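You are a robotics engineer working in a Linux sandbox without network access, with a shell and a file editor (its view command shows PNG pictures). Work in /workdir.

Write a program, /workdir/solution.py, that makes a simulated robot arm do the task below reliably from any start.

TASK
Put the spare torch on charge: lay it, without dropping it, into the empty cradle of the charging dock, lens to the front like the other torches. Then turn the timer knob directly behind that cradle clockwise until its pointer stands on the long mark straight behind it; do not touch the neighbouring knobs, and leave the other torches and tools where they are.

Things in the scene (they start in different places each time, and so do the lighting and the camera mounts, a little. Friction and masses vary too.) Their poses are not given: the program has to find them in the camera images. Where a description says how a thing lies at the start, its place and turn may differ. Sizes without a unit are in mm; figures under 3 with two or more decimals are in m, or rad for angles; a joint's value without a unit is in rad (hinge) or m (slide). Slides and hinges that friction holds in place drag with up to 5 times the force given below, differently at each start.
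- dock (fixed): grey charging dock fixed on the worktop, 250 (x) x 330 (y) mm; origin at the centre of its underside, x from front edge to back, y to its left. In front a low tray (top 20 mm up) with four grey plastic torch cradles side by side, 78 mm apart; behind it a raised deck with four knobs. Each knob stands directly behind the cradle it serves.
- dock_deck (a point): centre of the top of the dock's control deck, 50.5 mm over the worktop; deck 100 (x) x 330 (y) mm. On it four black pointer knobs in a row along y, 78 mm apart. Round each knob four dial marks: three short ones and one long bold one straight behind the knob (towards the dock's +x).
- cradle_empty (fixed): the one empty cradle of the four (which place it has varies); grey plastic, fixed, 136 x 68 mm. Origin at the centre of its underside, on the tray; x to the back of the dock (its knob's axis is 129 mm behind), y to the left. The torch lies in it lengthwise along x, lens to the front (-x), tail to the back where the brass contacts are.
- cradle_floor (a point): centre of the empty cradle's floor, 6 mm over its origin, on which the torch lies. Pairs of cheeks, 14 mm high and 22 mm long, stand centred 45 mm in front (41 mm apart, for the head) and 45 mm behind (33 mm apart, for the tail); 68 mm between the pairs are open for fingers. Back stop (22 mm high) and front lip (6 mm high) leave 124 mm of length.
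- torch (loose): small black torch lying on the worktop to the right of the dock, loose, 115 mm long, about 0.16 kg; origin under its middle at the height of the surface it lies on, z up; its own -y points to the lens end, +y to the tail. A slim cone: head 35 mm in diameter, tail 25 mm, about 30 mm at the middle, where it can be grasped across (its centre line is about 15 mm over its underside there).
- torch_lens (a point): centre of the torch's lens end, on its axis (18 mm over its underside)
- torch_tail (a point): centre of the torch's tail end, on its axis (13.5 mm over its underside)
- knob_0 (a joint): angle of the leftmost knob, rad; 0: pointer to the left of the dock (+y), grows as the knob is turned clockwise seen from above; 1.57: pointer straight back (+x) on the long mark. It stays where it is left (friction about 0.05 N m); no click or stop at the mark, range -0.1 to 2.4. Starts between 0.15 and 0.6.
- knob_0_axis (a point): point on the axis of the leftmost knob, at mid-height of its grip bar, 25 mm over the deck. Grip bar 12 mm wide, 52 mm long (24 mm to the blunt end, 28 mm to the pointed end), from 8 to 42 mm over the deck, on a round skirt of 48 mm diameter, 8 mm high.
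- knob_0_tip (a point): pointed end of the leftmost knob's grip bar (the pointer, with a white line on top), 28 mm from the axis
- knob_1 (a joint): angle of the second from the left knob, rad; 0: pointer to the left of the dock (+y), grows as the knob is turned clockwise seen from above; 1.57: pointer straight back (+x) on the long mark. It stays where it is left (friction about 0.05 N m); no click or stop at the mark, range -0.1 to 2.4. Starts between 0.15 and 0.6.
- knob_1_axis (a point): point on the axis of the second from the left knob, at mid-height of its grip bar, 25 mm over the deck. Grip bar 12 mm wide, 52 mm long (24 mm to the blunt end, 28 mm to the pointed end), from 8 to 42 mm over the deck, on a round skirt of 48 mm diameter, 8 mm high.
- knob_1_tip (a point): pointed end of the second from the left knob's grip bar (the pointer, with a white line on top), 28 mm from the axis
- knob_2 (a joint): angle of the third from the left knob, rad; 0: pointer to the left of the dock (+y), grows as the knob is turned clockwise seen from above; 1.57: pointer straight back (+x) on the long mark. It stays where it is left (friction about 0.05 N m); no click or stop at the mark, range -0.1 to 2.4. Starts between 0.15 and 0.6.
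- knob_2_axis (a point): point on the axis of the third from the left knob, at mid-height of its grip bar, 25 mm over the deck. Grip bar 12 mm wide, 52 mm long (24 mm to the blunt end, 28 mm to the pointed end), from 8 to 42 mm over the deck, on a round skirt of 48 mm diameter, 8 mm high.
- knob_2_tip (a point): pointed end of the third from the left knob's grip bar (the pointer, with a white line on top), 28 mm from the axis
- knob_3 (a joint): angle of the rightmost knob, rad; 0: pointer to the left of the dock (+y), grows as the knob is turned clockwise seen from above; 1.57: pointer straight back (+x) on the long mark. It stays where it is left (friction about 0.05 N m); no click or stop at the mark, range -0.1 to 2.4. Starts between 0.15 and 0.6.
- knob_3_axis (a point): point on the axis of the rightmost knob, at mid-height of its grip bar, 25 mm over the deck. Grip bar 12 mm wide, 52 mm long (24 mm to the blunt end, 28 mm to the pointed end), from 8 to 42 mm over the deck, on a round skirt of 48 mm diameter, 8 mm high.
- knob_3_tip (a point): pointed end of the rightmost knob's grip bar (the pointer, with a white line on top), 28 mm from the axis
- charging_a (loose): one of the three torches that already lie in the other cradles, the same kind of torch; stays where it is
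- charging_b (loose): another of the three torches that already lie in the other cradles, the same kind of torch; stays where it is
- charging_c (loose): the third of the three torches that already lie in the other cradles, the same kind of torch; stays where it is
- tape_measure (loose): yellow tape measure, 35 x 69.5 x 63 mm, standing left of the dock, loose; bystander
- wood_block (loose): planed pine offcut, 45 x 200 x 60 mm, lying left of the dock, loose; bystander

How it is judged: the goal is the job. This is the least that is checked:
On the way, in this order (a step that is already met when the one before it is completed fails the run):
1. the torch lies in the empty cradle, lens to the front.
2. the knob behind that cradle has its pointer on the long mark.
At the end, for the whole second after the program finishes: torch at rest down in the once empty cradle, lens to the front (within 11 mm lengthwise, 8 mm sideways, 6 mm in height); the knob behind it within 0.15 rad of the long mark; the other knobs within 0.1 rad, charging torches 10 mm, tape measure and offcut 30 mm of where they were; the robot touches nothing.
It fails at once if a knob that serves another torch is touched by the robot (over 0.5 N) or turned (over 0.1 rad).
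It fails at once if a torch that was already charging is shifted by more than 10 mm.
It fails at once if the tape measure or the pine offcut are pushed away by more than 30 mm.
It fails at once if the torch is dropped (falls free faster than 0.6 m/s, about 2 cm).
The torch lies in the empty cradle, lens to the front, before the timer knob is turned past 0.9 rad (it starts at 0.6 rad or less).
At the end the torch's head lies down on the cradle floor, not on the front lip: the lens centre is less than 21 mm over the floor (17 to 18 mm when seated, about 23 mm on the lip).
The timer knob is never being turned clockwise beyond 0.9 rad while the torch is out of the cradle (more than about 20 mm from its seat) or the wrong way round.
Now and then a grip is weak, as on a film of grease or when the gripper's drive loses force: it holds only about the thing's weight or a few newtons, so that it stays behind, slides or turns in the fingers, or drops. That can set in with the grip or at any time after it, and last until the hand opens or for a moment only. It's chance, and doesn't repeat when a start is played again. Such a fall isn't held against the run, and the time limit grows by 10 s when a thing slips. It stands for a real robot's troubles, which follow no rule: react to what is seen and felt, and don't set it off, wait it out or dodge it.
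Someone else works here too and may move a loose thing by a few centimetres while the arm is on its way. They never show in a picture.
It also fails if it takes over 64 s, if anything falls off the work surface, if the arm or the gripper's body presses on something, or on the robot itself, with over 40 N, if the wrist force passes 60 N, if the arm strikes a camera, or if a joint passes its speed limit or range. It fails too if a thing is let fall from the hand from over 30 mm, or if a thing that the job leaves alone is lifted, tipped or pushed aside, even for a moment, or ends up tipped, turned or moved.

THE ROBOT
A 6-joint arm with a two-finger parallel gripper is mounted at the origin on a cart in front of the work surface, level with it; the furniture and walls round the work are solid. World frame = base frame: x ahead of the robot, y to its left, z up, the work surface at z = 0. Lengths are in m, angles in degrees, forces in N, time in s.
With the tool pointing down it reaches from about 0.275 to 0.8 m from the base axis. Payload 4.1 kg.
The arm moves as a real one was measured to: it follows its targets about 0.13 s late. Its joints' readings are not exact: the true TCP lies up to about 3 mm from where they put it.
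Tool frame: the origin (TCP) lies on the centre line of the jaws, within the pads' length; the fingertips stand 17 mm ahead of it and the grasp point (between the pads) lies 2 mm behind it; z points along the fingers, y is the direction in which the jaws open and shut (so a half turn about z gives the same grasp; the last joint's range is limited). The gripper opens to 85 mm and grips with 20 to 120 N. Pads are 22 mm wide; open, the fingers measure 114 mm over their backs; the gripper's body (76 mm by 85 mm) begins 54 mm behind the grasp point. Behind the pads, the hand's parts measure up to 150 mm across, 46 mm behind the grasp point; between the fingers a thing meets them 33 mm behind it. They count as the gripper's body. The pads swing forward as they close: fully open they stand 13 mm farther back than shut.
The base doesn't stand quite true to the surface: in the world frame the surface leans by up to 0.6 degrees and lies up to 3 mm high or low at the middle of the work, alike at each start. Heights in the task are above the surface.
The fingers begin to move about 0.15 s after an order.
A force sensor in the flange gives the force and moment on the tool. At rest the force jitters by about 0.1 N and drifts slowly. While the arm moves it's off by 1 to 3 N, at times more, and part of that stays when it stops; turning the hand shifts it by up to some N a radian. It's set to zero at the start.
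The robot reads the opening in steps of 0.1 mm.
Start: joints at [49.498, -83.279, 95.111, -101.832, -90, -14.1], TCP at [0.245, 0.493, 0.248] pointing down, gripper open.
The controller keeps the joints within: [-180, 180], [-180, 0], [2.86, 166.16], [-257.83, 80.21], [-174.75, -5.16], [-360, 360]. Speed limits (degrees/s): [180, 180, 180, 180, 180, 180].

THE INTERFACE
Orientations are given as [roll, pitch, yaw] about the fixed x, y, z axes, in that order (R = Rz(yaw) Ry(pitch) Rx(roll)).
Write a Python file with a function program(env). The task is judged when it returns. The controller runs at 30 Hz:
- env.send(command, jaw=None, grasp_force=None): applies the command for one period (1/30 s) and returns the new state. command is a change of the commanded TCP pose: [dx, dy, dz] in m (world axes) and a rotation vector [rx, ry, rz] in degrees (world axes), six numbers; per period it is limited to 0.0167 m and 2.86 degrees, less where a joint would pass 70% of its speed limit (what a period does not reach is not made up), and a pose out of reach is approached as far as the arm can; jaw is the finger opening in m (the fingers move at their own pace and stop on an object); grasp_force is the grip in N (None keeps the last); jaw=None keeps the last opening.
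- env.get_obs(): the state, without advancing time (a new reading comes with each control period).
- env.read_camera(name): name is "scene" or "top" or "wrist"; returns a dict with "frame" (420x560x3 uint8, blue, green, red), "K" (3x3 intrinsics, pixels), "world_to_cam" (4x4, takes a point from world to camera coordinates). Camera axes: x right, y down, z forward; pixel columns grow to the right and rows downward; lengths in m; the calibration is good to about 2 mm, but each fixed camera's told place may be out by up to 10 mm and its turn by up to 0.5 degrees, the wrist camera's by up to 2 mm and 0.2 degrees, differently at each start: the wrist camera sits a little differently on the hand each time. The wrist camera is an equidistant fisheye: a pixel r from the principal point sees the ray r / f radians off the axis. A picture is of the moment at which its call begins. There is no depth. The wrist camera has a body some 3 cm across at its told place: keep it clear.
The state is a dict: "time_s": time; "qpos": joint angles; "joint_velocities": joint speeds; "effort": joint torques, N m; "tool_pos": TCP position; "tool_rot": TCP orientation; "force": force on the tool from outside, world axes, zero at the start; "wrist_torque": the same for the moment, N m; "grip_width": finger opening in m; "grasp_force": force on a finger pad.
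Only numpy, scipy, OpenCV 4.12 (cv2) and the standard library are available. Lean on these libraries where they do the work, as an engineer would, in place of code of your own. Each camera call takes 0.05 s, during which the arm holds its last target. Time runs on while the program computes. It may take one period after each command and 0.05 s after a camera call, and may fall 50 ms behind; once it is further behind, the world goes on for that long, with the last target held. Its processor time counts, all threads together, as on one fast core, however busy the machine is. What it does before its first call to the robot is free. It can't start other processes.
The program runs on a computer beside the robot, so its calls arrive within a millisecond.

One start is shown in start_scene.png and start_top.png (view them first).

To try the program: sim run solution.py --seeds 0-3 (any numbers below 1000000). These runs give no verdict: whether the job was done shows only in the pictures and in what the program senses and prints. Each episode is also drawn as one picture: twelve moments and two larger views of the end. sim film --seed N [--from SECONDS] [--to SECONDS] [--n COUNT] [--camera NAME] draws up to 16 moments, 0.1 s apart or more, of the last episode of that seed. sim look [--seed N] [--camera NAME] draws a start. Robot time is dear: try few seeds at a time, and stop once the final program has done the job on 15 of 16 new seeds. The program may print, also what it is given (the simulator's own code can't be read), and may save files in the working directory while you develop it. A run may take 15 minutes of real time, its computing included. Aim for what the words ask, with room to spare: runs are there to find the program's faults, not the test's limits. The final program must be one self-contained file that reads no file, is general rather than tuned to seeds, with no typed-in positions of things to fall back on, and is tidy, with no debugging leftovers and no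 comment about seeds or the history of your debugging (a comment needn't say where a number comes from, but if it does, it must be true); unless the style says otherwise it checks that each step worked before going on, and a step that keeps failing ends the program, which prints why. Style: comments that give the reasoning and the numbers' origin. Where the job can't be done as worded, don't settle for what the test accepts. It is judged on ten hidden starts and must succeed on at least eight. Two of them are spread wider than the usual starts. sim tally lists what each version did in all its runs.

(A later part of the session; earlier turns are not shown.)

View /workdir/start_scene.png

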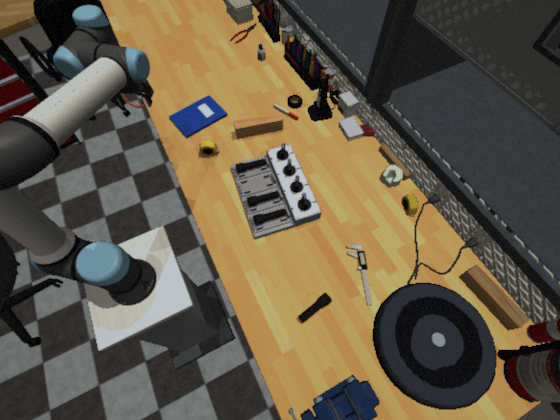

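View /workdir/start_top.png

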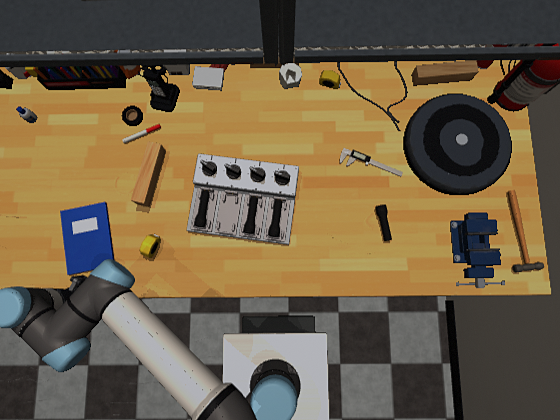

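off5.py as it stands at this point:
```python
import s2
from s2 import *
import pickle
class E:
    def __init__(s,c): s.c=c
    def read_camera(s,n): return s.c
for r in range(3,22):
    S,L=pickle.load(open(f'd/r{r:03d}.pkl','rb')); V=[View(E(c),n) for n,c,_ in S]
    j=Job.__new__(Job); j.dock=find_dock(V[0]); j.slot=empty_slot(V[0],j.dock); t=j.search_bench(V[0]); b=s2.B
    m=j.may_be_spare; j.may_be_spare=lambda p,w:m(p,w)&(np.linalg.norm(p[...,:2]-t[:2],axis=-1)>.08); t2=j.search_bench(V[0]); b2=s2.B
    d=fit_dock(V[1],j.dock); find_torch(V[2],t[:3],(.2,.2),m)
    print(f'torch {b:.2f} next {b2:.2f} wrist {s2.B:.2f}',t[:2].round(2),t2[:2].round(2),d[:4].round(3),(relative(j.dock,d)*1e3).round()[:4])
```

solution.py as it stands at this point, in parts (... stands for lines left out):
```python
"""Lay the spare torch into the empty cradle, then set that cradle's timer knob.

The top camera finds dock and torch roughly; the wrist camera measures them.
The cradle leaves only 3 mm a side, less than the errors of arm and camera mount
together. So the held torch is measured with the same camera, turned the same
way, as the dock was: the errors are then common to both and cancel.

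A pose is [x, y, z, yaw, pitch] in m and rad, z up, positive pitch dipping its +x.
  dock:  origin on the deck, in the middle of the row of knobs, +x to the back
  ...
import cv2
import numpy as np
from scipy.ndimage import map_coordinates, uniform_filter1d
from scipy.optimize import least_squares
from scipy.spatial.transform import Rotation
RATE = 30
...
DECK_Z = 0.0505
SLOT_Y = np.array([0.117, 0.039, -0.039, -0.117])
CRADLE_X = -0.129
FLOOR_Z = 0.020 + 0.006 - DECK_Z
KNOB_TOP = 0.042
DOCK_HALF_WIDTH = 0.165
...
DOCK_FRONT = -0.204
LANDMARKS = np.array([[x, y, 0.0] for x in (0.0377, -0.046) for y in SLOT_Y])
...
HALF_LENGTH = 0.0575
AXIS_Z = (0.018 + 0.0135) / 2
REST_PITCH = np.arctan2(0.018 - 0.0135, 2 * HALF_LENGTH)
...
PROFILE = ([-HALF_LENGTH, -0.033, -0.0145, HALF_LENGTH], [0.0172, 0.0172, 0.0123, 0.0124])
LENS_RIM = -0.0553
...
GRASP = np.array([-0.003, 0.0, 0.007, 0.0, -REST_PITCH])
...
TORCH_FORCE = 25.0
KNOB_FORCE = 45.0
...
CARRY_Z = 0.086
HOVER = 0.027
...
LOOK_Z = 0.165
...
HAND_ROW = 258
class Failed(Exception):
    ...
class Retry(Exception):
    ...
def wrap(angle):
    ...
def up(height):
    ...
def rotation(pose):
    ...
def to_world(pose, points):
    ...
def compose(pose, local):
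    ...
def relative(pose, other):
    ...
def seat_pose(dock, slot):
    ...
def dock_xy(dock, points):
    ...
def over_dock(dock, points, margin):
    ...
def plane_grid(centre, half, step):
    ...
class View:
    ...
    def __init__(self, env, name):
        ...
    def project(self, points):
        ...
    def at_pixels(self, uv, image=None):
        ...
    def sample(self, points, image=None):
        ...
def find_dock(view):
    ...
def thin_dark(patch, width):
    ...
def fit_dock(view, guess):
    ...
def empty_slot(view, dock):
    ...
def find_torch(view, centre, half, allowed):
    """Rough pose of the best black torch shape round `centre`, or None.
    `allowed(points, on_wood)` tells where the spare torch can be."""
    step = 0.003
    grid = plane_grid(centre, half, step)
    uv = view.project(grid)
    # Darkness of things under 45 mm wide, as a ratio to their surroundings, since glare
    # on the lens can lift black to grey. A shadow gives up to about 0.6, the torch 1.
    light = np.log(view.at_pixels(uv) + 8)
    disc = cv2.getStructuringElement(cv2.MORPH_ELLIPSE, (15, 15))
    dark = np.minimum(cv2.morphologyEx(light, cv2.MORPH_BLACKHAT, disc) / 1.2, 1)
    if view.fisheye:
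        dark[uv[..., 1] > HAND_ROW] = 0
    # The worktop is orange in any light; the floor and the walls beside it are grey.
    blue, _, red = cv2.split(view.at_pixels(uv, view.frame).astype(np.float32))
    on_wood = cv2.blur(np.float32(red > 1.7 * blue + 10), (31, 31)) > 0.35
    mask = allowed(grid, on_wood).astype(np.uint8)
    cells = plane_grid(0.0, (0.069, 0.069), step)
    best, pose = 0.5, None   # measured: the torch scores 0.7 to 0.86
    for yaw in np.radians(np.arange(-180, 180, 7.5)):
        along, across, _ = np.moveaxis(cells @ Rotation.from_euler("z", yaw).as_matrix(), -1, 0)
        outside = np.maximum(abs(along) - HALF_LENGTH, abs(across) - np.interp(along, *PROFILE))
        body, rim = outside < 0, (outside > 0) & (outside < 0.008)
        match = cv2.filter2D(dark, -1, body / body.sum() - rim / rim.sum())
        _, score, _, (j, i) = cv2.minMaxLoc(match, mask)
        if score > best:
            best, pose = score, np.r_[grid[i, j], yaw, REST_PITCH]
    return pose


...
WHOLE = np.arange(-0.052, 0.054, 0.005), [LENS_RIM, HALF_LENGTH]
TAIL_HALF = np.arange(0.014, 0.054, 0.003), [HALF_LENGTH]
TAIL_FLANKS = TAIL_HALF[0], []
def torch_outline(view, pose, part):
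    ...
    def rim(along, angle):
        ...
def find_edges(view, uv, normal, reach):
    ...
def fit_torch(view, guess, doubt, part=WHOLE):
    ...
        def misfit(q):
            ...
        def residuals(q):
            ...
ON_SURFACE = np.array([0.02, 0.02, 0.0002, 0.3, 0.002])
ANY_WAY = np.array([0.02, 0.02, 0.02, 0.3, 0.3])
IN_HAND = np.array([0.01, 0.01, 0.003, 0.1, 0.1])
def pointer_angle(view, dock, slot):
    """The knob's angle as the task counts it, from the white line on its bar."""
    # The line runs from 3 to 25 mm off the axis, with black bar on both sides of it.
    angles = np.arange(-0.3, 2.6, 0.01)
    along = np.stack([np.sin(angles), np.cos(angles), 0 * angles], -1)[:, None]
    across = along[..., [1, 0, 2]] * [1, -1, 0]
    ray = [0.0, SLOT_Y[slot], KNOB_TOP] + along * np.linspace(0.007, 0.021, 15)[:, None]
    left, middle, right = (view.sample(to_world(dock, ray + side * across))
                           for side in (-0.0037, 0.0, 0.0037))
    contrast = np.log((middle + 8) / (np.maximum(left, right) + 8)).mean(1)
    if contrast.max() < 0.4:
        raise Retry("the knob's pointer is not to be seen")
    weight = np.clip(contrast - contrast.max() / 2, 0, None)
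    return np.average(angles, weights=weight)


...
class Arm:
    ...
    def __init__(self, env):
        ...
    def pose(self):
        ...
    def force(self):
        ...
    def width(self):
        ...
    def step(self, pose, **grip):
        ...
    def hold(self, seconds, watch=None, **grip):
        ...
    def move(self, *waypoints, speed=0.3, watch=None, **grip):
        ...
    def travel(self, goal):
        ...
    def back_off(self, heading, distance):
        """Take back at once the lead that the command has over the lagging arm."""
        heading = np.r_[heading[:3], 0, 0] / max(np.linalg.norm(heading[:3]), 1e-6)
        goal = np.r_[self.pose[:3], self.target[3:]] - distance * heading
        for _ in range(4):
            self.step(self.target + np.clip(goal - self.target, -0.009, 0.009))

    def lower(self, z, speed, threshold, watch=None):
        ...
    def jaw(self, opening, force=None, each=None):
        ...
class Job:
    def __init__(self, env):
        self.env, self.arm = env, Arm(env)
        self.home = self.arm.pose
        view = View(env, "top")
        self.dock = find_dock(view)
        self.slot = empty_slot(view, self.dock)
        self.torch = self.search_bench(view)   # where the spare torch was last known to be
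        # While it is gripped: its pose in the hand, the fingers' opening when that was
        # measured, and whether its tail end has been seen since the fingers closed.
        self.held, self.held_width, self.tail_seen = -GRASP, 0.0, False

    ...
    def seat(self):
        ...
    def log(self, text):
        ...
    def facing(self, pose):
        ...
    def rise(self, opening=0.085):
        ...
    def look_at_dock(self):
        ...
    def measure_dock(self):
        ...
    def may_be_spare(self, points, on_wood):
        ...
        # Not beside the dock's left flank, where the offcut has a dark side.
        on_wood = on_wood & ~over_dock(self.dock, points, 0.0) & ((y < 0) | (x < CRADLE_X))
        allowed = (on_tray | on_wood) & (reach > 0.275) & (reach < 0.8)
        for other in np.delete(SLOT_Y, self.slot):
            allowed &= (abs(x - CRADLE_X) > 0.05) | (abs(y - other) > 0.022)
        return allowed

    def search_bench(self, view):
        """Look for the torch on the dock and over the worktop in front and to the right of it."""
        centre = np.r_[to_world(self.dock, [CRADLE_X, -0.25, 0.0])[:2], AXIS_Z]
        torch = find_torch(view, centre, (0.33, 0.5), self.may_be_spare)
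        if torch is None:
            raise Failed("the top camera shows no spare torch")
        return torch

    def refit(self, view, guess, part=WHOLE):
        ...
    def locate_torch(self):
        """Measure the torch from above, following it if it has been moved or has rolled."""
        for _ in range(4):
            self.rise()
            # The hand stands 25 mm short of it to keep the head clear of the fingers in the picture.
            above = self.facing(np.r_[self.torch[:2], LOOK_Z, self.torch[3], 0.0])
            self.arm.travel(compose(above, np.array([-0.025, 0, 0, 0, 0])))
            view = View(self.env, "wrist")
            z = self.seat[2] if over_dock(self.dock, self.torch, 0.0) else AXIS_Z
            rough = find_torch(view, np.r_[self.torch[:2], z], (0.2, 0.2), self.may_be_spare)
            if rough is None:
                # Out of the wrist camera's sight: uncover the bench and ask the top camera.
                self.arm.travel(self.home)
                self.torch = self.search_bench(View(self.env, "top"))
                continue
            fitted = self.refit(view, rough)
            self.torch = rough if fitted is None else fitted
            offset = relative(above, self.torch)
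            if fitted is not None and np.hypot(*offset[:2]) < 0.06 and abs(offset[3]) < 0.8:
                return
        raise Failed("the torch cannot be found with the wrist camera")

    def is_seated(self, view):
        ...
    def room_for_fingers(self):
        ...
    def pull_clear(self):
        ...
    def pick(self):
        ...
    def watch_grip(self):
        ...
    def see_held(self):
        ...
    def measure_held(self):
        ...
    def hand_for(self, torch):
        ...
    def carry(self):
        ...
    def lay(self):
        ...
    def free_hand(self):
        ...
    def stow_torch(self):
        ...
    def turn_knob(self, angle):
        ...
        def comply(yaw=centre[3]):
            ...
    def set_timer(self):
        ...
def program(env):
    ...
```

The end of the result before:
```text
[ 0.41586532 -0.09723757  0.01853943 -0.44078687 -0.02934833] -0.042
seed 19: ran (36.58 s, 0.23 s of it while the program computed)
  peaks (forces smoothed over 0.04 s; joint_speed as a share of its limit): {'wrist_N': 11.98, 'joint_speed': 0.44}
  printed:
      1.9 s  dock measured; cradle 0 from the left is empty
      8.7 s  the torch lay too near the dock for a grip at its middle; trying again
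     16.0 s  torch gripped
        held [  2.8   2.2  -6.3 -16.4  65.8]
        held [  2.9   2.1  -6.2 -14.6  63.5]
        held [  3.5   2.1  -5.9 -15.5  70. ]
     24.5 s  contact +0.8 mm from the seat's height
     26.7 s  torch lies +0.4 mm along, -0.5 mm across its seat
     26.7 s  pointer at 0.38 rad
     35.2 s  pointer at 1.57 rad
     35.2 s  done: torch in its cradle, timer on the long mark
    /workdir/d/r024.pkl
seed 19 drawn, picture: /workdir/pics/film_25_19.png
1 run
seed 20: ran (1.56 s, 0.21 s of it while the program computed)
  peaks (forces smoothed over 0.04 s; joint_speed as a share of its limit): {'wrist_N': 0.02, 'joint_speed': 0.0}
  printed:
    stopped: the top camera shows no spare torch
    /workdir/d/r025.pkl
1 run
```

```bash
cd /workdir; python3 - <<'E'
import pickle,cv2
S,L=pickle.load(open('d/r025.pkl','rb'))
cv2.imwrite('m.png',cv2.resize(S[0][1]['frame'],None,fx=2,fy=2))
print(S[0][1]['frame'][180:260:10,330:420:15].tolist())
E
```

View /workdir/m.png

```text
[[[63, 120, 170], [63, 121, 171], [62, 119, 169], [62, 120, 167], [72, 137, 187], [75, 138, 185]], [[60, 117, 168], [63, 120, 170], [64, 122, 172], [67, 124, 173], [70, 130, 179], [70, 131, 177]], [[72, 133, 181], [71, 132, 181], [71, 131, 179], [70, 130, 177], [69, 129, 175], [70, 132, 179]], [[74, 136, 184], [75, 137, 184], [76, 138, 184], [73, 135, 182], [74, 134, 182], [77, 138, 188]], [[76, 139, 186], [76, 138, 185], [69, 123, 165], [75, 138, 187], [65, 125, 173], [66, 125, 173]], [[74, 134, 183], [73, 134, 182], [33, 59, 80], [74, 137, 184], [73, 136, 183], [72, 133, 181]], [[78, 142, 190], [77, 140, 188], [31, 56, 77], [78, 141, 189], [78, 140, 187], [76, 139, 188]], [[75, 136, 185], [76, 140, 187], [33, 56, 75], [79, 143, 191], [79, 143, 190], [78, 142, 190]]]
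```

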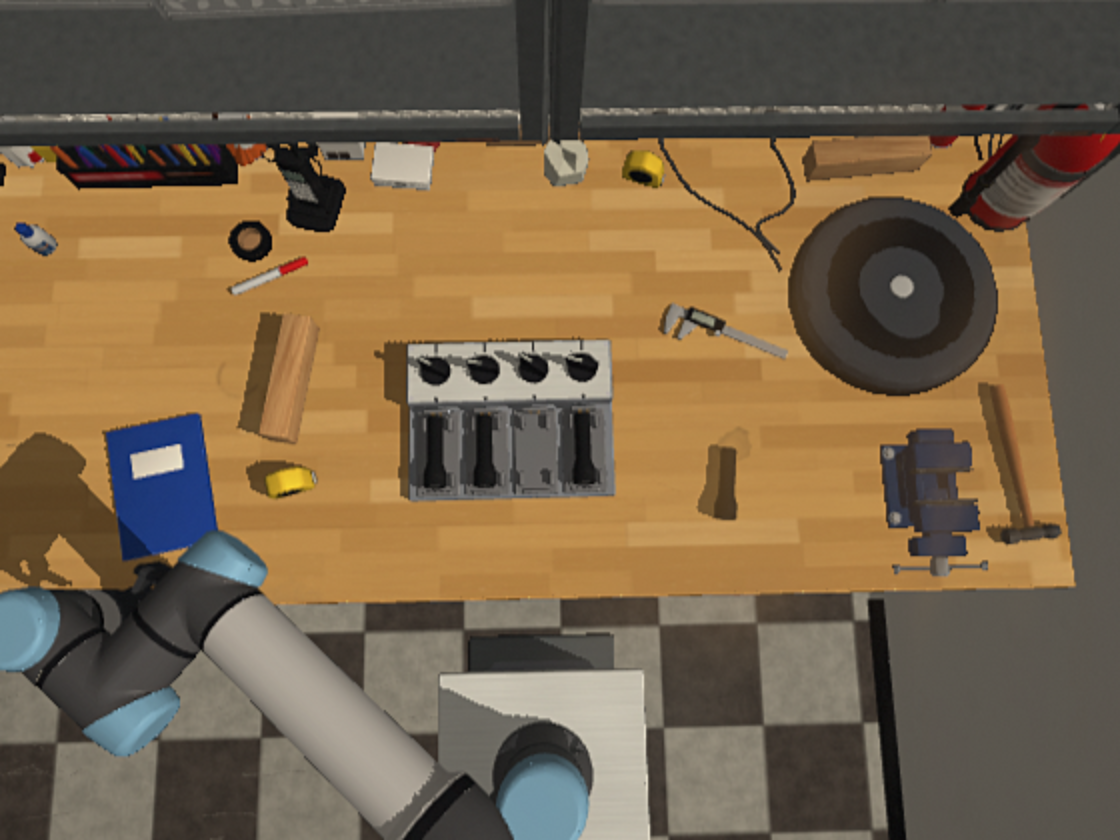

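```bash
cd /workdir; python3 - <<'E'
s=open('solution.py').read()
def rep(a,b):
    global s
    assert s.count(a)==1,a
    s=s.replace(a,b)
rep('"""Rough pose of the best black torch shape round `centre`, or None.','"""Score and rough pose (or None) of the best dark torch shape round `centre`.')
rep("best, pose = 0.5, None   # measured: the torch scores 0.7 to 0.86","# Measured: the torch scores 0.7 to 0.86, but under 0.5 behind a smudge on the lens.\n    best, pose = 0.3, None")
rep('''            best, pose = score, np.r_[grid[i, j], yaw, REST_PITCH]
    return pose''','''            best, pose = score, np.r_[grid[i, j], yaw, REST_PITCH]
    return best, pose''')
a=s.index("    def search_bench"); b=s.index("    def refit")
s=s[:a]+'''    def search_bench(self):
        """Look for the torch on, before and to the right of the dock. Of the two fixed
        cameras the one with the clearer sight counts, as either lens may be smudged."""
        centre = np.r_[to_world(self.dock, [CRADLE_X, -0.25, 0.0])[:2], AXIS_Z]
        _, torch = max((find_torch(View(self.env, name), centre, (0.3, 0.48), self.may_be_spare)
                        for name in ("top", "scene")), key=lambda found: found[0])
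        if torch is None:
            raise Failed("the fixed cameras show no spare torch")
        return torch

'''+s[b:]
a=s.index("        for _ in range(4):\n            self.rise()"); b=s.index('        raise Failed("the torch cannot be found with')
s=s[:a]+'''        misses = 0
        for aside in (0.0, 0.03, 0.0, -0.03, 0.0):   # each look through another part of the lens
            self.rise()
            # The hand stands 25 mm short of it to keep the head clear of the fingers in the picture.
            above = self.facing(np.r_[self.torch[:2], LOOK_Z, self.torch[3], 0.0])
            self.arm.travel(compose(above, np.array([-0.025, aside, 0, 0, 0])))
            view = View(self.env, "wrist")
            z = self.seat[2] if over_dock(self.dock, self.torch, 0.0) else AXIS_Z
            _, rough = find_torch(view, np.r_[self.torch[:2], z], (0.2, 0.2), self.may_be_spare)
            fitted = None if rough is None else self.refit(view, rough)
            if fitted is not None:
                self.torch = fitted
                offset = relative(above, fitted)
                if np.hypot(*offset[:2]) < 0.06 and abs(offset[3]) < 0.8:
                    return
                continue
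            misses += 1
            if rough is not None and misses != 2:
                self.torch = rough
            else:
                # Out of the wrist camera's sight: uncover the bench for the fixed cameras.
                self.arm.travel(self.home)
                self.torch = self.search_bench()
'''+s[b:]
rep("self.search_bench(view)","self.search_bench()")
rep("contrast.max() < 0.4","contrast.max() < 0.25")
rep("The top camera finds dock and torch roughly;","The fixed cameras find dock and torch roughly;")
open('solution.py','w').write(s)
E
cat > off5.py <<'E'
from solution import *
import pickle
class E:
    def __init__(s,c): s.c=c
    def read_camera(s,n): return s.c
S,L=pickle.load(open('d/r025.pkl','rb')); s,o=pickle.load(open('d/p0.pkl','rb'))
for top,c,n in ((S[0][1],S[0][1],'top'),(o['top'],o['top'],'top'),(o['top'],o['scene'],'scene')):
    j=Job.__new__(Job); v=View(E(top),'top'); j.dock=find_dock(v); j.slot=empty_slot(v,j.dock)
    ce=np.r_[to_world(j.dock, [CRADLE_X, -0.25, 0.0])[:2], AXIS_Z]
    b,t=find_torch(View(E(c),n),ce,(.3,.48),j.may_be_spare); print(n,b,t,find_torch(View(E(c),n),ce,(.3,.48),lambda p,w:j.may_be_spare(p,w)&(np.linalg.norm(p[...,:2]-t[:2],axis=-1)>.08)))
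E
python3 off5.py
cat solution.py tail.py > ib.py; cat >> ib.py <<'E'
_m=Job.measure_held; N=[0]
def m(self):
    N[0]+=1
    if N[0]==3: raise Retry('INJECT shifted at hover')
    _m(self)
Job.measure_held=m
E
sim run ib.py --seeds 20; cat solution.py
```

```text
top 0.3503090441226959 [ 0.246      -0.541       0.01575    -3.14159265  0.03911048] (0.34768006205558777, array([ 0.702     , -0.31      ,  0.01575   , -1.96349541,  0.03911048]))
top 0.838297426700592 [ 0.37947206 -0.34202334  0.01575    -1.83259571  0.03911048] (0.36902931332588196, array([0.48747206, 0.27297666, 0.01575   , 2.74889357, 0.03911048]))
scene 0.7213175892829895 [ 0.36747206 -0.34202334  0.01575    -1.83259571  0.03911048] (0.3, None)
seed 20: ran (42.38 s, 0.23 s of it while the program computed)
  peaks (forces smoothed over 0.04 s; joint_speed as a share of its limit): {'wrist_N': 12.33, 'joint_speed': 0.41}; upsets: ['torch was moved 26 mm at 3.0 s']
  printed:
      2.5 s  dock measured; cradle 2 from the left is empty
      7.8 s  torch gripped
        held [ 2.8  1.2 -6.7 -9.4 52.4]
        held [ 2.9  1.3 -6.8 -8.7 58.8]
     12.2 s  INJECT shifted at hover; trying again
     24.9 s  torch gripped
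        held [  2.6   1.3  -7.  -10.1  53. ]
        held [ 2.7  1.3 -7.1 -8.9 56.4]
        held [  2.8   1.3  -6.7 -12.2  45.4]
     30.8 s  contact +0.5 mm from the seat's height
     33.0 s  torch lies +0.7 mm along, -0.2 mm across its seat
     33.0 s  pointer at 0.60 rad
     41.0 s  pointer at 1.57 rad
     41.0 s  done: torch in its cradle, timer on the long mark
    /workdir/d/r026.pkl
seed 20 drawn, picture: /workdir/pics/film_27_20.png
1 run
"""Lay the spare torch into the empty cradle, then set that cradle's timer knob.

The fixed cameras find dock and torch roughly; the wrist camera measures them.
The cradle leaves only 3 mm a side, less than the errors of arm and camera mount
together. So the held torch is measured with the same camera, turned the same
way, as the dock was: the errors are then common to both and cancel.

A pose is [x, y, z, yaw, pitch] in m and rad, z up, positive pitch dipping its +x.
  dock:  origin on the deck, in the middle of the row of knobs, +x to the back
  torch: origin in the middle of its axis, +x to the tail
  hand:  origin at the TCP, fingers down, +x to the side of the wrist camera
"""
import cv2
import numpy as np
from scipy.ndimage import map_coordinates, uniform_filter1d
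from scipy.optimize import least_squares
from scipy.spatial.transform import Rotation

RATE = 30

# Dock, from the task's description.
DECK_Z = 0.0505
SLOT_Y = np.array([0.117, 0.039, -0.039, -0.117])
CRADLE_X = -0.129
FLOOR_Z = 0.020 + 0.006 - DECK_Z
KNOB_TOP = 0.042
DOCK_HALF_WIDTH = 0.165
# Measured in rectified wrist pictures: the dock's front edge, and the centres of
# the long mark behind each knob and of the dark lamp in front of it.
DOCK_FRONT = -0.204
LANDMARKS = np.array([[x, y, 0.0] for x in (0.0377, -0.046) for y in SLOT_Y])

# Torch: 115 mm long; at rest its axis is 18 mm high at the lens, 13.5 mm at the tail.
HALF_LENGTH = 0.0575
AXIS_Z = (0.018 + 0.0135) / 2
REST_PITCH = np.arctan2(0.018 - 0.0135, 2 * HALF_LENGTH)
# Its outline as measured in wrist pictures: radius along the axis, and the place
# of the head's front rim, which shows 2 mm short of the full length.
PROFILE = ([-HALF_LENGTH, -0.033, -0.0145, HALF_LENGTH], [0.0172, 0.0172, 0.0123, 0.0124])
LENS_RIM = -0.0553

# The hand relative to a torch it holds: a little towards the heavier head, so that
# the weight hardly turns it, and with the fingertips 6 mm clear of the surface.
GRASP = np.array([-0.003, 0.0, 0.007, 0.0, -REST_PITCH])
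# The torch weighs 1.6 N, and a harder grip on its cone only squeezes it out faster
# when it slips. The knob may drag with 0.25 N m; 45 N across 22 mm pads give 1 N m.
TORCH_FORCE = 25.0
KNOB_FORCE = 45.0
# Heights of the torch's axis. Carried, it clears the charging torches (61 mm) by 7 mm.
# Over its seat, 27 mm up, it clears the back stop (22 mm).
CARRY_Z = 0.086
HOVER = 0.027
# From 165 mm up the wrist camera sees a whole cradle and its dial in one picture.
LOOK_Z = 0.165
# The open fingers fill the wrist picture from about this row downwards.
HAND_ROW = 258


class Failed(Exception):
    """The job cannot go on."""


class Retry(Exception):
    """A step went wrong in a way that a fresh look and a fresh grip can mend."""


# ---------------------------------------------------------------- geometry

def wrap(angle):
    return (angle + np.pi) % (2 * np.pi) - np.pi


def up(height):
    return np.array([0.0, 0.0, height, 0.0, 0.0])


def rotation(pose):
    return Rotation.from_euler("ZY", pose[3:5])


def to_world(pose, points):
    return np.asarray(points) @ rotation(pose).as_matrix().T + pose[:3]


def compose(pose, local):
    """World pose of `local`, given in the frame `pose`. Adding the angles is exact
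    enough, as either the outer pitch or the inner yaw is always small."""
    return np.r_[to_world(pose, local[:3]), pose[3:] + local[3:]]


def relative(pose, other):
    """Inverse of compose: `other` as seen from the frame `pose`."""
    return np.r_[rotation(pose).inv().apply(other[:3] - pose[:3]), wrap(other[3:] - pose[3:])]


def seat_pose(dock, slot):
    return compose(dock, np.array([CRADLE_X, SLOT_Y[slot], FLOOR_Z + AXIS_Z, 0.0, REST_PITCH]))


def dock_xy(dock, points):
    """Dock x and y of a pose or of an array of points."""
    local = (points[..., :3] - dock[:3]) @ rotation(dock).as_matrix()
    return local[..., 0], local[..., 1]


def over_dock(dock, points, margin):
    x, y = dock_xy(dock, points)
    return (x > DOCK_FRONT - margin) & (abs(y) < DOCK_HALF_WIDTH + margin)


def plane_grid(centre, half, step):
    """Points of a level grid; rows run along x, columns along y."""
    x, y = (np.arange(-round(h / step), round(h / step) + 1) * step for h in half)
    x, y = np.meshgrid(x, y, indexing="ij")
    return np.stack([x, y, np.zeros_like(x)], -1) + centre


# -------------------------------------------------------------- perception

class View:
    """One picture with its camera model."""

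    def __init__(self, env, name):
        shot = env.read_camera(name)
        self.fisheye = name == "wrist"
        self.K, self.T = np.asarray(shot["K"]), np.asarray(shot["world_to_cam"])
        self.eye = -self.T[:3, :3].T @ self.T[:3, 3]
        self.frame = shot["frame"]
        # In the brightest channel wood and blue things stay light, even in shadow,
        # and only what is really black is dark.
        self.light = self.frame.max(2).astype(np.float32)
        # That channel saturates on lit wood, which would shift edges; green does not.
        self.green = self.frame[..., 1].astype(np.float32)

    def project(self, points):
        p = points @ self.T[:3, :3].T + self.T[:3, 3]
        if self.fisheye:
            r = np.maximum(np.hypot(p[..., 0], p[..., 1]), 1e-9)
            scale = np.arctan2(r, p[..., 2]) / r
        else:
            scale = 1 / p[..., 2]
        return p[..., :2] * scale[..., None] * np.diag(self.K)[:2] + self.K[:2, 2]

    def at_pixels(self, uv, image=None):
        uv = uv.astype(np.float32)
        return cv2.remap(self.light if image is None else image, uv[..., 0], uv[..., 1],
                         cv2.INTER_LINEAR, borderMode=cv2.BORDER_REPLICATE)

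    def sample(self, points, image=None):
        """The picture at a 2-D array of world points."""
        return self.at_pixels(self.project(points), image)


def find_dock(view):
    """Rough dock pose: the best row of four dark discs on white, 78 mm apart."""
    step = 0.003
    # The arm's reach ahead, at the height of the knobs' skirts.
    grid = plane_grid([0.6, 0.0, DECK_Z + 0.01], (0.3, 0.5), step)
    white = view.sample(grid, view.frame.min(2).astype(np.float32))
    r = np.linalg.norm(plane_grid(0.0, (0.039, 0.039), step), axis=-1)
    disc, ring = r < 0.019, (r > 0.031) & (r < 0.039)   # inside and outside a 24 mm skirt
    knob = cv2.filter2D(white, -1, ring / ring.sum() - disc / disc.sum())
    best, pose = 0.0, None
    for yaw in np.radians(np.arange(-45, 46, 1.5)):
        shifts = [np.float32([[1, 0, -y * np.cos(yaw) / step], [0, 1, y * np.sin(yaw) / step]])
                  for y in SLOT_Y]
        row = np.min([cv2.warpAffine(knob, m, knob.shape[::-1]) for m in shifts], 0)
        _, score, _, (j, i) = cv2.minMaxLoc(row)
        if score > best:
            best, pose = score, np.r_[grid[i, j, :2], DECK_Z, yaw, 0.0]
    if best < 50:   # grey levels; real knobs give well over twice this
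        raise Failed("the top camera shows no row of four knobs")
    return pose


def thin_dark(patch, width):
    """How much darker than its surroundings a detail under `width` cells wide is.
    Being a ratio, it is the same in the arm's shadow as in full light."""
    around = cv2.morphologyEx(patch, cv2.MORPH_CLOSE, np.ones((1, width), np.uint8))
    return np.clip(0.7 - patch / (around + 1), 0, 1) * (around > 50)


def fit_dock(view, guess):
    """Dock pose from the eight landmarks in a wrist picture, or None."""
    # The top camera may be 25 mm out (10 mm, and 0.5 degrees over 1.4 m): search that far.
    step, half = 0.001, np.array([0.09, 0.17])
    marks = thin_dark(view.sample(to_world(guess, plane_grid(0.0, half, step))), 9)
    marks = cv2.GaussianBlur(marks, (0, 0), 1.5)
    shifts = plane_grid(0.0, (0.03, 0.03), step).reshape(-1, 3)
    best, pose = -1.0, guess
    for yaw in np.radians(np.arange(-5, 5.1, 0.5)):
        spots = to_world(np.array([0, 0, 0, yaw, 0]), LANDMARKS) + shifts[:, None]
        score = np.sqrt(map_coordinates(marks, ((spots[..., :2] + half) / step).T, order=1)).sum(0)
        if score.max() > best:
            best, pose = score.max(), compose(guess, np.r_[shifts[score.argmax()], yaw, 0.0])

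    for _ in range(3):
        known, seen = [], []
        for mark in LANDMARKS:
            # The long mark measures 15 x 3 mm, the lamp 5 mm.
            grid = plane_grid(mark, (0.009 if mark[0] > 0 else 0.005, 0.006), 0.0005)
            grid = to_world(pose, grid)
            weight = thin_dark(view.sample(grid), 15)
            if weight.sum() > 8:
                known.append(mark)
                seen.append(view.project(np.average(grid.reshape(-1, 3), 0, weight.ravel())))
        if len(known) < 5:
            return None
        fit = least_squares(
            lambda q: (view.project(to_world(np.r_[q, 0.0], known)) - seen).ravel(),
            pose[:4], loss="cauchy", f_scale=0.5, x_scale=0.01)
        pose = np.r_[fit.x, 0.0]
    agree = np.linalg.norm(fit.fun.reshape(-1, 2), axis=1) < 1.5
    return pose if agree.sum() >= 5 and abs(pose[2] - DECK_Z) < 0.01 else None


def empty_slot(view, dock):
    """Index of the one cradle with grey floor where the others have a black torch."""
    strip = plane_grid(0.0, (0.04, 0.004), 0.002)
    light = [np.median(view.sample(to_world(seat_pose(dock, k), strip))) for k in range(4)]
    order = np.argsort(light)
    if light[order[3]] < 1.4 * light[order[2]]:
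        raise Failed("no single cradle looks empty")
    return int(order[3])


def find_torch(view, centre, half, allowed):
    """Score and rough pose (or None) of the best dark torch shape round `centre`.
    `allowed(points, on_wood)` tells where the spare torch can be."""
    step = 0.003
    grid = plane_grid(centre, half, step)
    uv = view.project(grid)
    # Darkness of things under 45 mm wide, as a ratio to their surroundings, since glare
    # on the lens can lift black to grey. A shadow gives up to about 0.6, the torch 1.
    light = np.log(view.at_pixels(uv) + 8)
    disc = cv2.getStructuringElement(cv2.MORPH_ELLIPSE, (15, 15))
    dark = np.minimum(cv2.morphologyEx(light, cv2.MORPH_BLACKHAT, disc) / 1.2, 1)
    if view.fisheye:
        dark[uv[..., 1] > HAND_ROW] = 0
    # The worktop is orange in any light; the floor and the walls beside it are grey.
    blue, _, red = cv2.split(view.at_pixels(uv, view.frame).astype(np.float32))
    on_wood = cv2.blur(np.float32(red > 1.7 * blue + 10), (31, 31)) > 0.35
    mask = allowed(grid, on_wood).astype(np.uint8)
    cells = plane_grid(0.0, (0.069, 0.069), step)
    # Measured: the torch scores 0.7 to 0.86, but under 0.5 behind a smudge on the lens.
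    best, pose = 0.3, None
    for yaw in np.radians(np.arange(-180, 180, 7.5)):
        along, across, _ = np.moveaxis(cells @ Rotation.from_euler("z", yaw).as_matrix(), -1, 0)
        outside = np.maximum(abs(along) - HALF_LENGTH, abs(across) - np.interp(along, *PROFILE))
        body, rim = outside < 0, (outside > 0) & (outside < 0.008)
        match = cv2.filter2D(dark, -1, body / body.sum() - rim / rim.sum())
        _, score, _, (j, i) = cv2.minMaxLoc(match, mask)
        if score > best:
            best, pose = score, np.r_[grid[i, j], yaw, REST_PITCH]
    return best, pose


# Parts of the outline: places along the axis at which the flanks are sought, and ends.
# With the torch between the fingers, only its tail half shows.
WHOLE = np.arange(-0.052, 0.054, 0.005), [LENS_RIM, HALF_LENGTH]
TAIL_HALF = np.arange(0.014, 0.054, 0.003), [HALF_LENGTH]
TAIL_FLANKS = TAIL_HALF[0], []


def torch_outline(view, pose, part):
    """Pixels on the torch's outline and their outward normals: flanks, then five per end."""
    along, ends = part
    axes = rotation(pose).as_matrix()
    eye = (view.eye - pose[:3]) @ axes
    facing = np.arctan2(eye[2], eye[1])

    def rim(along, angle):
        radius = np.interp(along, *PROFILE)
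        return np.stack(np.broadcast_arrays(along, radius * np.cos(angle), radius * np.sin(angle)), -1)

    # The flanks, where the line of sight grazes the round body.
    graze = np.arccos(np.interp(along, *PROFILE) / np.hypot(eye[1], eye[2]))
    points = [rim(along, facing + side * graze) for side in (-1, 1)]
    outward = [p * [0, 1, 1] for p in points]
    # Of an end's circle, the near arc is the outline unless the camera sees the end face.
    for end in ends:
        arc = facing + np.linspace(-0.6, 0.6, 5) + (np.pi if eye[0] / end > 1 else 0.0)
        points.append(rim(end, arc))
        outward.append(np.tile([end / 4, 0, 0], (5, 1)))
    points, outward = np.vstack(points), np.vstack(outward)
    uv = view.project(points @ axes.T + pose[:3])
    normal = view.project((points + 0.05 * outward) @ axes.T + pose[:3]) - uv
    return uv, normal / np.linalg.norm(normal, axis=1, keepdims=True)


def find_edges(view, uv, normal, reach):
    """Step from black to lighter within `reach` pixels along each normal: (pixels, found)."""
    offsets = np.arange(-reach - 2, reach + 2.1, 0.5)
    line = view.at_pixels(uv[:, None] + offsets[:, None] * normal[:, None], view.green)
    # A step is 4 pixels wide. Unlike a shadow's edge, the torch's starts from
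    # about the darkest level on the line.
    black = line[:, :-8] < 1.3 * line.min(1, keepdims=True) + 16
    ratio = (line[:, 8:] + 8) / (line[:, :-8] + 8) * black
    start = uniform_filter1d(ratio, 3).argmax(1)
    window = np.take_along_axis(line, start[:, None] + np.arange(9), 1)
    rise = np.clip((window - window[:, :1]) / np.maximum(window[:, -1:] - window[:, :1], 1), 0, 1)
    # The area under the rise places the step; measured, it comes out 0.25 pixel too far in.
< truncated lines 326-533 >
...., 1])
        x, y = dock_xy(self.dock, points)
        on_tray = over_dock(self.dock, points, 0.02) & (x < CRADLE_X + 0.04)
        # Not beside the dock's left flank, where the offcut has a dark side.
        on_wood = on_wood & ~over_dock(self.dock, points, 0.0) & ((y < 0) | (x < CRADLE_X))
        allowed = (on_tray | on_wood) & (reach > 0.275) & (reach < 0.8)
        for other in np.delete(SLOT_Y, self.slot):
            allowed &= (abs(x - CRADLE_X) > 0.05) | (abs(y - other) > 0.022)
        return allowed

    def search_bench(self):
        """Look for the torch on, before and to the right of the dock. Of the two fixed
        cameras the one with the clearer sight counts, as either lens may be smudged."""
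        centre = np.r_[to_world(self.dock, [CRADLE_X, -0.25, 0.0])[:2], AXIS_Z]
        _, torch = max((find_torch(View(self.env, name), centre, (0.3, 0.48), self.may_be_spare)
                        for name in ("top", "scene")), key=lambda found: found[0])
        if torch is None:
            raise Failed("the fixed cameras show no spare torch")
        return torch

    def refit(self, view, guess, part=WHOLE):
        """Fit a lying torch. On the dock it may rest at any height and slant."""
        if over_dock(self.dock, guess, 0.04):
            return fit_torch(view, guess, ANY_WAY if part is WHOLE else IN_HAND, part)
        return fit_torch(view, np.r_[guess[:2], AXIS_Z, guess[3], REST_PITCH], ON_SURFACE, part)

    def locate_torch(self):
        """Measure the torch from above, following it if it has been moved or has rolled."""
        misses = 0
        for aside in (0.0, 0.03, 0.0, -0.03, 0.0):   # each look through another part of the lens
            self.rise()
            # The hand stands 25 mm short of it to keep the head clear of the fingers in the picture.
            above = self.facing(np.r_[self.torch[:2], LOOK_Z, self.torch[3], 0.0])
            self.arm.travel(compose(above, np.array([-0.025, aside, 0, 0, 0])))
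            view = View(self.env, "wrist")
            z = self.seat[2] if over_dock(self.dock, self.torch, 0.0) else AXIS_Z
            _, rough = find_torch(view, np.r_[self.torch[:2], z], (0.2, 0.2), self.may_be_spare)
            fitted = None if rough is None else self.refit(view, rough)
            if fitted is not None:
                self.torch = fitted
                offset = relative(above, fitted)
                if np.hypot(*offset[:2]) < 0.06 and abs(offset[3]) < 0.8:
                    return
                continue
            misses += 1
            if rough is not None and misses != 2:
                self.torch = rough
            else:
                # Out of the wrist camera's sight: uncover the bench for the fixed cameras.
                self.arm.travel(self.home)
                self.torch = self.search_bench()
        raise Failed("the torch cannot be found with the wrist camera")

    def is_seated(self, view):
        """The torch lies in the cradle, lens to the front and clear of the front lip."""
        torch = fit_torch(view, self.seat, np.array([0.01, 0.01, 0.002, 0.1, 0.02]))
        if torch is None:
            return False
        error = relative(self.seat, torch)
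        self.log(f"torch lies {error[0] * 1e3:+.1f} mm along, {error[1] * 1e3:+.1f} mm across its seat")
        # It has 4.5 mm of play each way; farther forward its head is on the lip.
        return -0.004 < error[0] < 0.006 and abs(error[1]) < 0.005 and abs(error[3]) < 0.08

    # ---- torch

    def room_for_fingers(self):
        """How far along the torch the grasp must move for the open fingers to miss the dock."""
        if self.torch[2] < AXIS_Z + 0.008:   # on the worktop, not propped on the tray
            for shift in (0.0, 0.015, -0.015, 0.03, -0.03, 0.042, -0.042, 0.052):
                # Pads 22 mm wide, fingers 87 mm over their backs at this opening.
                fingers = plane_grid([GRASP[0] + shift, 0.0, 0.0], (0.012, 0.044), 0.004)
                if not over_dock(self.dock, to_world(self.torch, fingers), 0.001).any():
                    return shift
        return 0.0

    def pull_clear(self):
        """Shift a torch that is held off its middle 35 mm straight away from the dock."""
        x, y = dock_xy(self.dock, self.torch)
        away = np.array([min(x - DOCK_FRONT, 0), y - np.clip(y, -DOCK_HALF_WIDTH, DOCK_HALF_WIDTH), 0])
        away = rotation(self.dock).apply(0.035 * away / max(np.linalg.norm(away), 1e-6))
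        self.arm.move(self.arm.target + np.r_[away, 0, 0] + up(0.004), speed=0.1)

    def pick(self):
        """Grip the torch. It is measured again just over it and once more between
        the fingers, as someone may move it while the hand is on its way."""
        arm = self.arm
        shift = self.room_for_fingers()
        hold = GRASP + [shift, 0, 0, 0, 0]
        grasp = self.facing(compose(self.torch, hold))
        # 58 mm leaves 14 mm each side of the torch and still fits between two cradles.
        arm.move(grasp + up(0.04), jaw=0.058)
        torch = self.refit(View(self.env, "wrist"), self.torch)
        if torch is None:
            raise Retry("the torch is no longer where it was seen")
        self.torch = torch
        grasp = compose(arm.target, relative(arm.target, compose(torch, hold)))
        arm.move(grasp + up(0.026))
        if arm.lower(grasp[2], 0.02, 5.0):
            # On a cheek of the cradle, say; good enough if the pads reach past the axis.
            if arm.pose[2] > grasp[2] + 0.007:
                raise Retry("the fingers met something beside the torch")
            arm.move(arm.target + up(0.002))
        torch = self.refit(View(self.env, "wrist"), self.torch, TAIL_HALF)
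        if torch is None or np.linalg.norm(torch[:2] - self.torch[:2]) > 0.006:
            raise Retry("the torch moved under the hand")
        arm.jaw(0.0, TORCH_FORCE)
        if not 0.022 < arm.width < 0.037:   # 25 mm at the tail, 35 mm at the head
            raise Retry(f"the fingers closed to {arm.width * 1e3:.0f} mm, not on the torch")
        self.held, self.held_width, self.tail_seen = relative(arm.pose, torch), arm.width, False
        if shift:
            self.pull_clear()
            raise Retry("the torch lay too near the dock for a grip at its middle")
        self.log("torch gripped")

    def watch_grip(self):
        """Called in every period of the carry; also tracks where a fall would begin."""
        self.torch = compose(self.arm.pose, self.held)
        if abs(self.arm.width - self.held_width) > 0.003:
            raise Retry("the torch slid in or out of the fingers")

    def see_held(self):
        """World pose of the held torch as the wrist camera sees it, or None."""
        # The cone cannot slide lengthwise without changing the fingers' opening (measured:
        # 0.7 mm for 5 mm). While that stands, the tail end, which is hard to make out over
        # the shadowed cradle, need not be found again.
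        steady = self.tail_seen and abs(self.arm.width - self.held_width) < 0.00015
        return fit_torch(View(self.env, "wrist"), compose(self.arm.pose, self.held), IN_HAND,
                         TAIL_FLANKS if steady else TAIL_HALF)

    def measure_held(self):
        """Update the torch's pose in the hand; give up this grip if it has shifted far."""
        torch = self.see_held()
        if torch is None:
            raise Retry("the torch has shifted in the fingers")
        self.held, self.held_width, self.tail_seen = relative(self.arm.pose, torch), self.arm.width, True
        # The fingers have 23 mm each way between the cheeks, and must keep a hold past the axis.
        if abs(self.held[0]) > 0.015 or self.held[2] < -0.014 or abs(self.held[4] - REST_PITCH) > 0.15:
            raise Retry("the torch has slid or turned in the fingers")

    def hand_for(self, torch):
        """Hand pose that brings the held torch to the pose `torch`."""
        angles = np.r_[0, 0, 0, torch[3:] - self.held[3:]]
        return np.r_[torch[:3] - to_world(angles, self.held[:3]), angles[3:]]

    def carry(self):
        """Take the torch round the dock's corner and in from the front. If the grip
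        fails it lands on open worktop or in its own cradle, not on the other torches."""
        arm = self.arm
        arm.move(np.r_[arm.target[:2], CARRY_Z + GRASP[2], arm.target[3], 0.0],
                 speed=0.15, watch=self.watch_grip)
        self.measure_held()
        lane_x = DOCK_FRONT - HALF_LENGTH
        lane = self.hand_for(compose(self.dock, np.array(
            [lane_x, SLOT_Y[self.slot], CARRY_Z - DECK_Z, 0.0, REST_PITCH])))
        path = [lane]
        x, y = dock_xy(self.dock, arm.target)
        if x > lane_x and y < -DOCK_HALF_WIDTH:
            corner = np.r_[to_world(self.dock, [lane_x + 0.03, -DOCK_HALF_WIDTH - 0.04, 0])[:2], lane[2:]]
            before, after = (np.linalg.norm((corner - end)[:2]) for end in (arm.target, lane))
            corner[3] = (arm.target[3] * after + lane[3] * before) / (before + after)
            path.insert(0, corner)
        arm.move(*path, speed=0.22, watch=self.watch_grip)
        self.measure_held()
        arm.move(self.hand_for(self.seat + up(HOVER)), speed=0.2, watch=self.watch_grip)

    def lay(self):
        """Lower the torch until it touches; let go only if it is seen to be in its place."""
        arm = self.arm
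        for _ in range(3):
            self.measure_held()
            seated = self.hand_for(self.seat)
            arm.move(seated + up(HOVER - 0.002), watch=self.watch_grip)
            touched = (arm.lower(seated[2] + 0.006, 0.02, 5.0, self.watch_grip)
                       or arm.lower(seated[2] - 0.005, 0.010, 5.0, self.watch_grip))
            gap = arm.pose[2] - seated[2]
            self.log(f"{'contact' if touched else 'no contact'} {gap * 1e3:+.1f} mm from the seat's height")
            # It may have slid in the fingers on the way down. The lip would stop it 6 mm up.
            torch = self.see_held()
            if gap < 0.005 and torch is not None and abs(relative(self.seat, torch)[0]) < 0.003:
                arm.jaw(0.046)
                return
            arm.move(seated + up(HOVER), speed=0.1, watch=self.watch_grip)
        raise Retry("the torch does not go down into the cradle")

    def free_hand(self):
        """After a mishap: set down on the worktop whatever is still held, and let go."""
        arm = self.arm
        arm.move(np.r_[arm.pose[:3], arm.target[3:]])
        if 0.015 < arm.width < 0.04 and arm.state["grasp_force"] > 0.2:
            if over_dock(self.dock, arm.target, 0.04) and arm.target[2] > self.seat[2] + 0.014:
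                # Out to the front the way it came, higher in case one end hangs down.
                front = compose(self.dock, np.r_[DOCK_FRONT - HALF_LENGTH - 0.01,
                                                 dock_xy(self.dock, arm.target)[1], 0, 0, 0])
                high = np.r_[CARRY_Z + 0.025, arm.target[3], 0.0]
                arm.move(np.r_[arm.target[:2], high], np.r_[front[:2], high], speed=0.15)
            # A torch that hangs askew is turned level by the worktop, which takes some force.
            if arm.width > 0.015:
                arm.lower(AXIS_Z + GRASP[2] + 0.005, 0.025, 4.0)
                arm.lower(AXIS_Z + GRASP[2], 0.012, 10.0)
            self.torch = compose(arm.pose, self.held)
        arm.jaw(0.058)

    def stow_torch(self):
        for _ in range(5):
            self.locate_torch()
            try:
                # After a slip it may have come to lie in the cradle by itself.
                if np.linalg.norm(relative(self.seat, self.torch)[:2]) > 0.012 \
                        or not self.is_seated(self.look_at_dock()):
                    self.pick()
                    self.carry()
                    self.lay()
                    self.torch = self.seat
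                    if not self.is_seated(self.look_at_dock()):
                        raise Retry("the torch is not down in its cradle")
                return
            except Retry as trouble:
                self.log(f"{trouble}; trying again")
                self.free_hand()
        raise Failed("the torch could not be laid into the cradle in five tries")

    # ---- knob

    def turn_knob(self, angle):
        """Grip the bar across, over the axis, and turn it onto the long mark."""
        arm = self.arm
        # The fingertips stop 8 mm over the skirt; the pads hold the bar's upper 26 mm.
        grip = compose(self.dock, np.array([0.0, SLOT_Y[self.slot], 0.033, np.pi / 2 - angle, 0.0]))
        # Open 32 mm, the fingers sweep a radius of 33 mm; the neighbours begin at 50 mm.
        arm.move(grip + up(0.05), grip + up(0.03), jaw=0.032)
        if arm.lower(grip[2], 0.02, 5.0):
            raise Retry("the fingers met something over the knob")
        zero = arm.hold(0.2)
        centre = arm.target.copy()

        def comply(yaw=centre[3]):
            """The hand may be 2 mm off the axis. It gives way to the side force, slowly
            enough (0.015 mm per N and period) to stay stable despite the arm's lag."""
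            shift = arm.target[:2] - centre[:2] + 1.5e-5 * (arm.force - zero)[:2]
            return np.r_[centre[:2] + np.clip(shift, -0.004, 0.004), centre[2], yaw, 0.0]

        arm.jaw(0.0, KNOB_FORCE, comply)
        if not 0.009 < arm.width < 0.018:   # the bar is 12 mm wide
            raise Retry(f"the fingers closed to {arm.width * 1e3:.0f} mm, not on the knob's bar")
        # The pads square the bar to the hand, so it is on the mark when the hand is square to the dock.
        turn = self.dock[3] - centre[3]
        ticks = int(RATE * (0.4 + abs(turn) / 0.7))
        for share in np.r_[0.5 - 0.5 * np.cos(np.linspace(0, np.pi, ticks)), np.ones(8)]:
            arm.step(comply(centre[3] + share * turn))
            if arm.width > 0.019:
                raise Retry("the knob's bar prised the fingers open")
            if np.linalg.norm(arm.force - zero) > 35:
                raise Retry("the knob binds")

    def set_timer(self):
        for attempt in range(5):
            try:
                view = self.look_at_dock()
                angle = pointer_angle(view, self.dock, self.slot)
                self.log(f"pointer at {angle:.2f} rad")
                if abs(angle - np.pi / 2) < 0.07:   # half of what the task allows
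                    return
                if attempt < 4:
                    self.turn_knob(angle)
            except Retry as trouble:
                self.log(f"{trouble}; trying again")
            self.arm.jaw(max(0.032, min(self.arm.width + 0.01, 0.045)))
        raise Failed("the knob could not be set on the long mark in four tries")


def program(env):
    try:
        job = Job(env)
        job.measure_dock()
        job.stow_torch()
        job.set_timer()
        job.log("done: torch in its cradle, timer on the long mark")
    except (Failed, Retry) as reason:
        print(f"stopped: {reason}")
```

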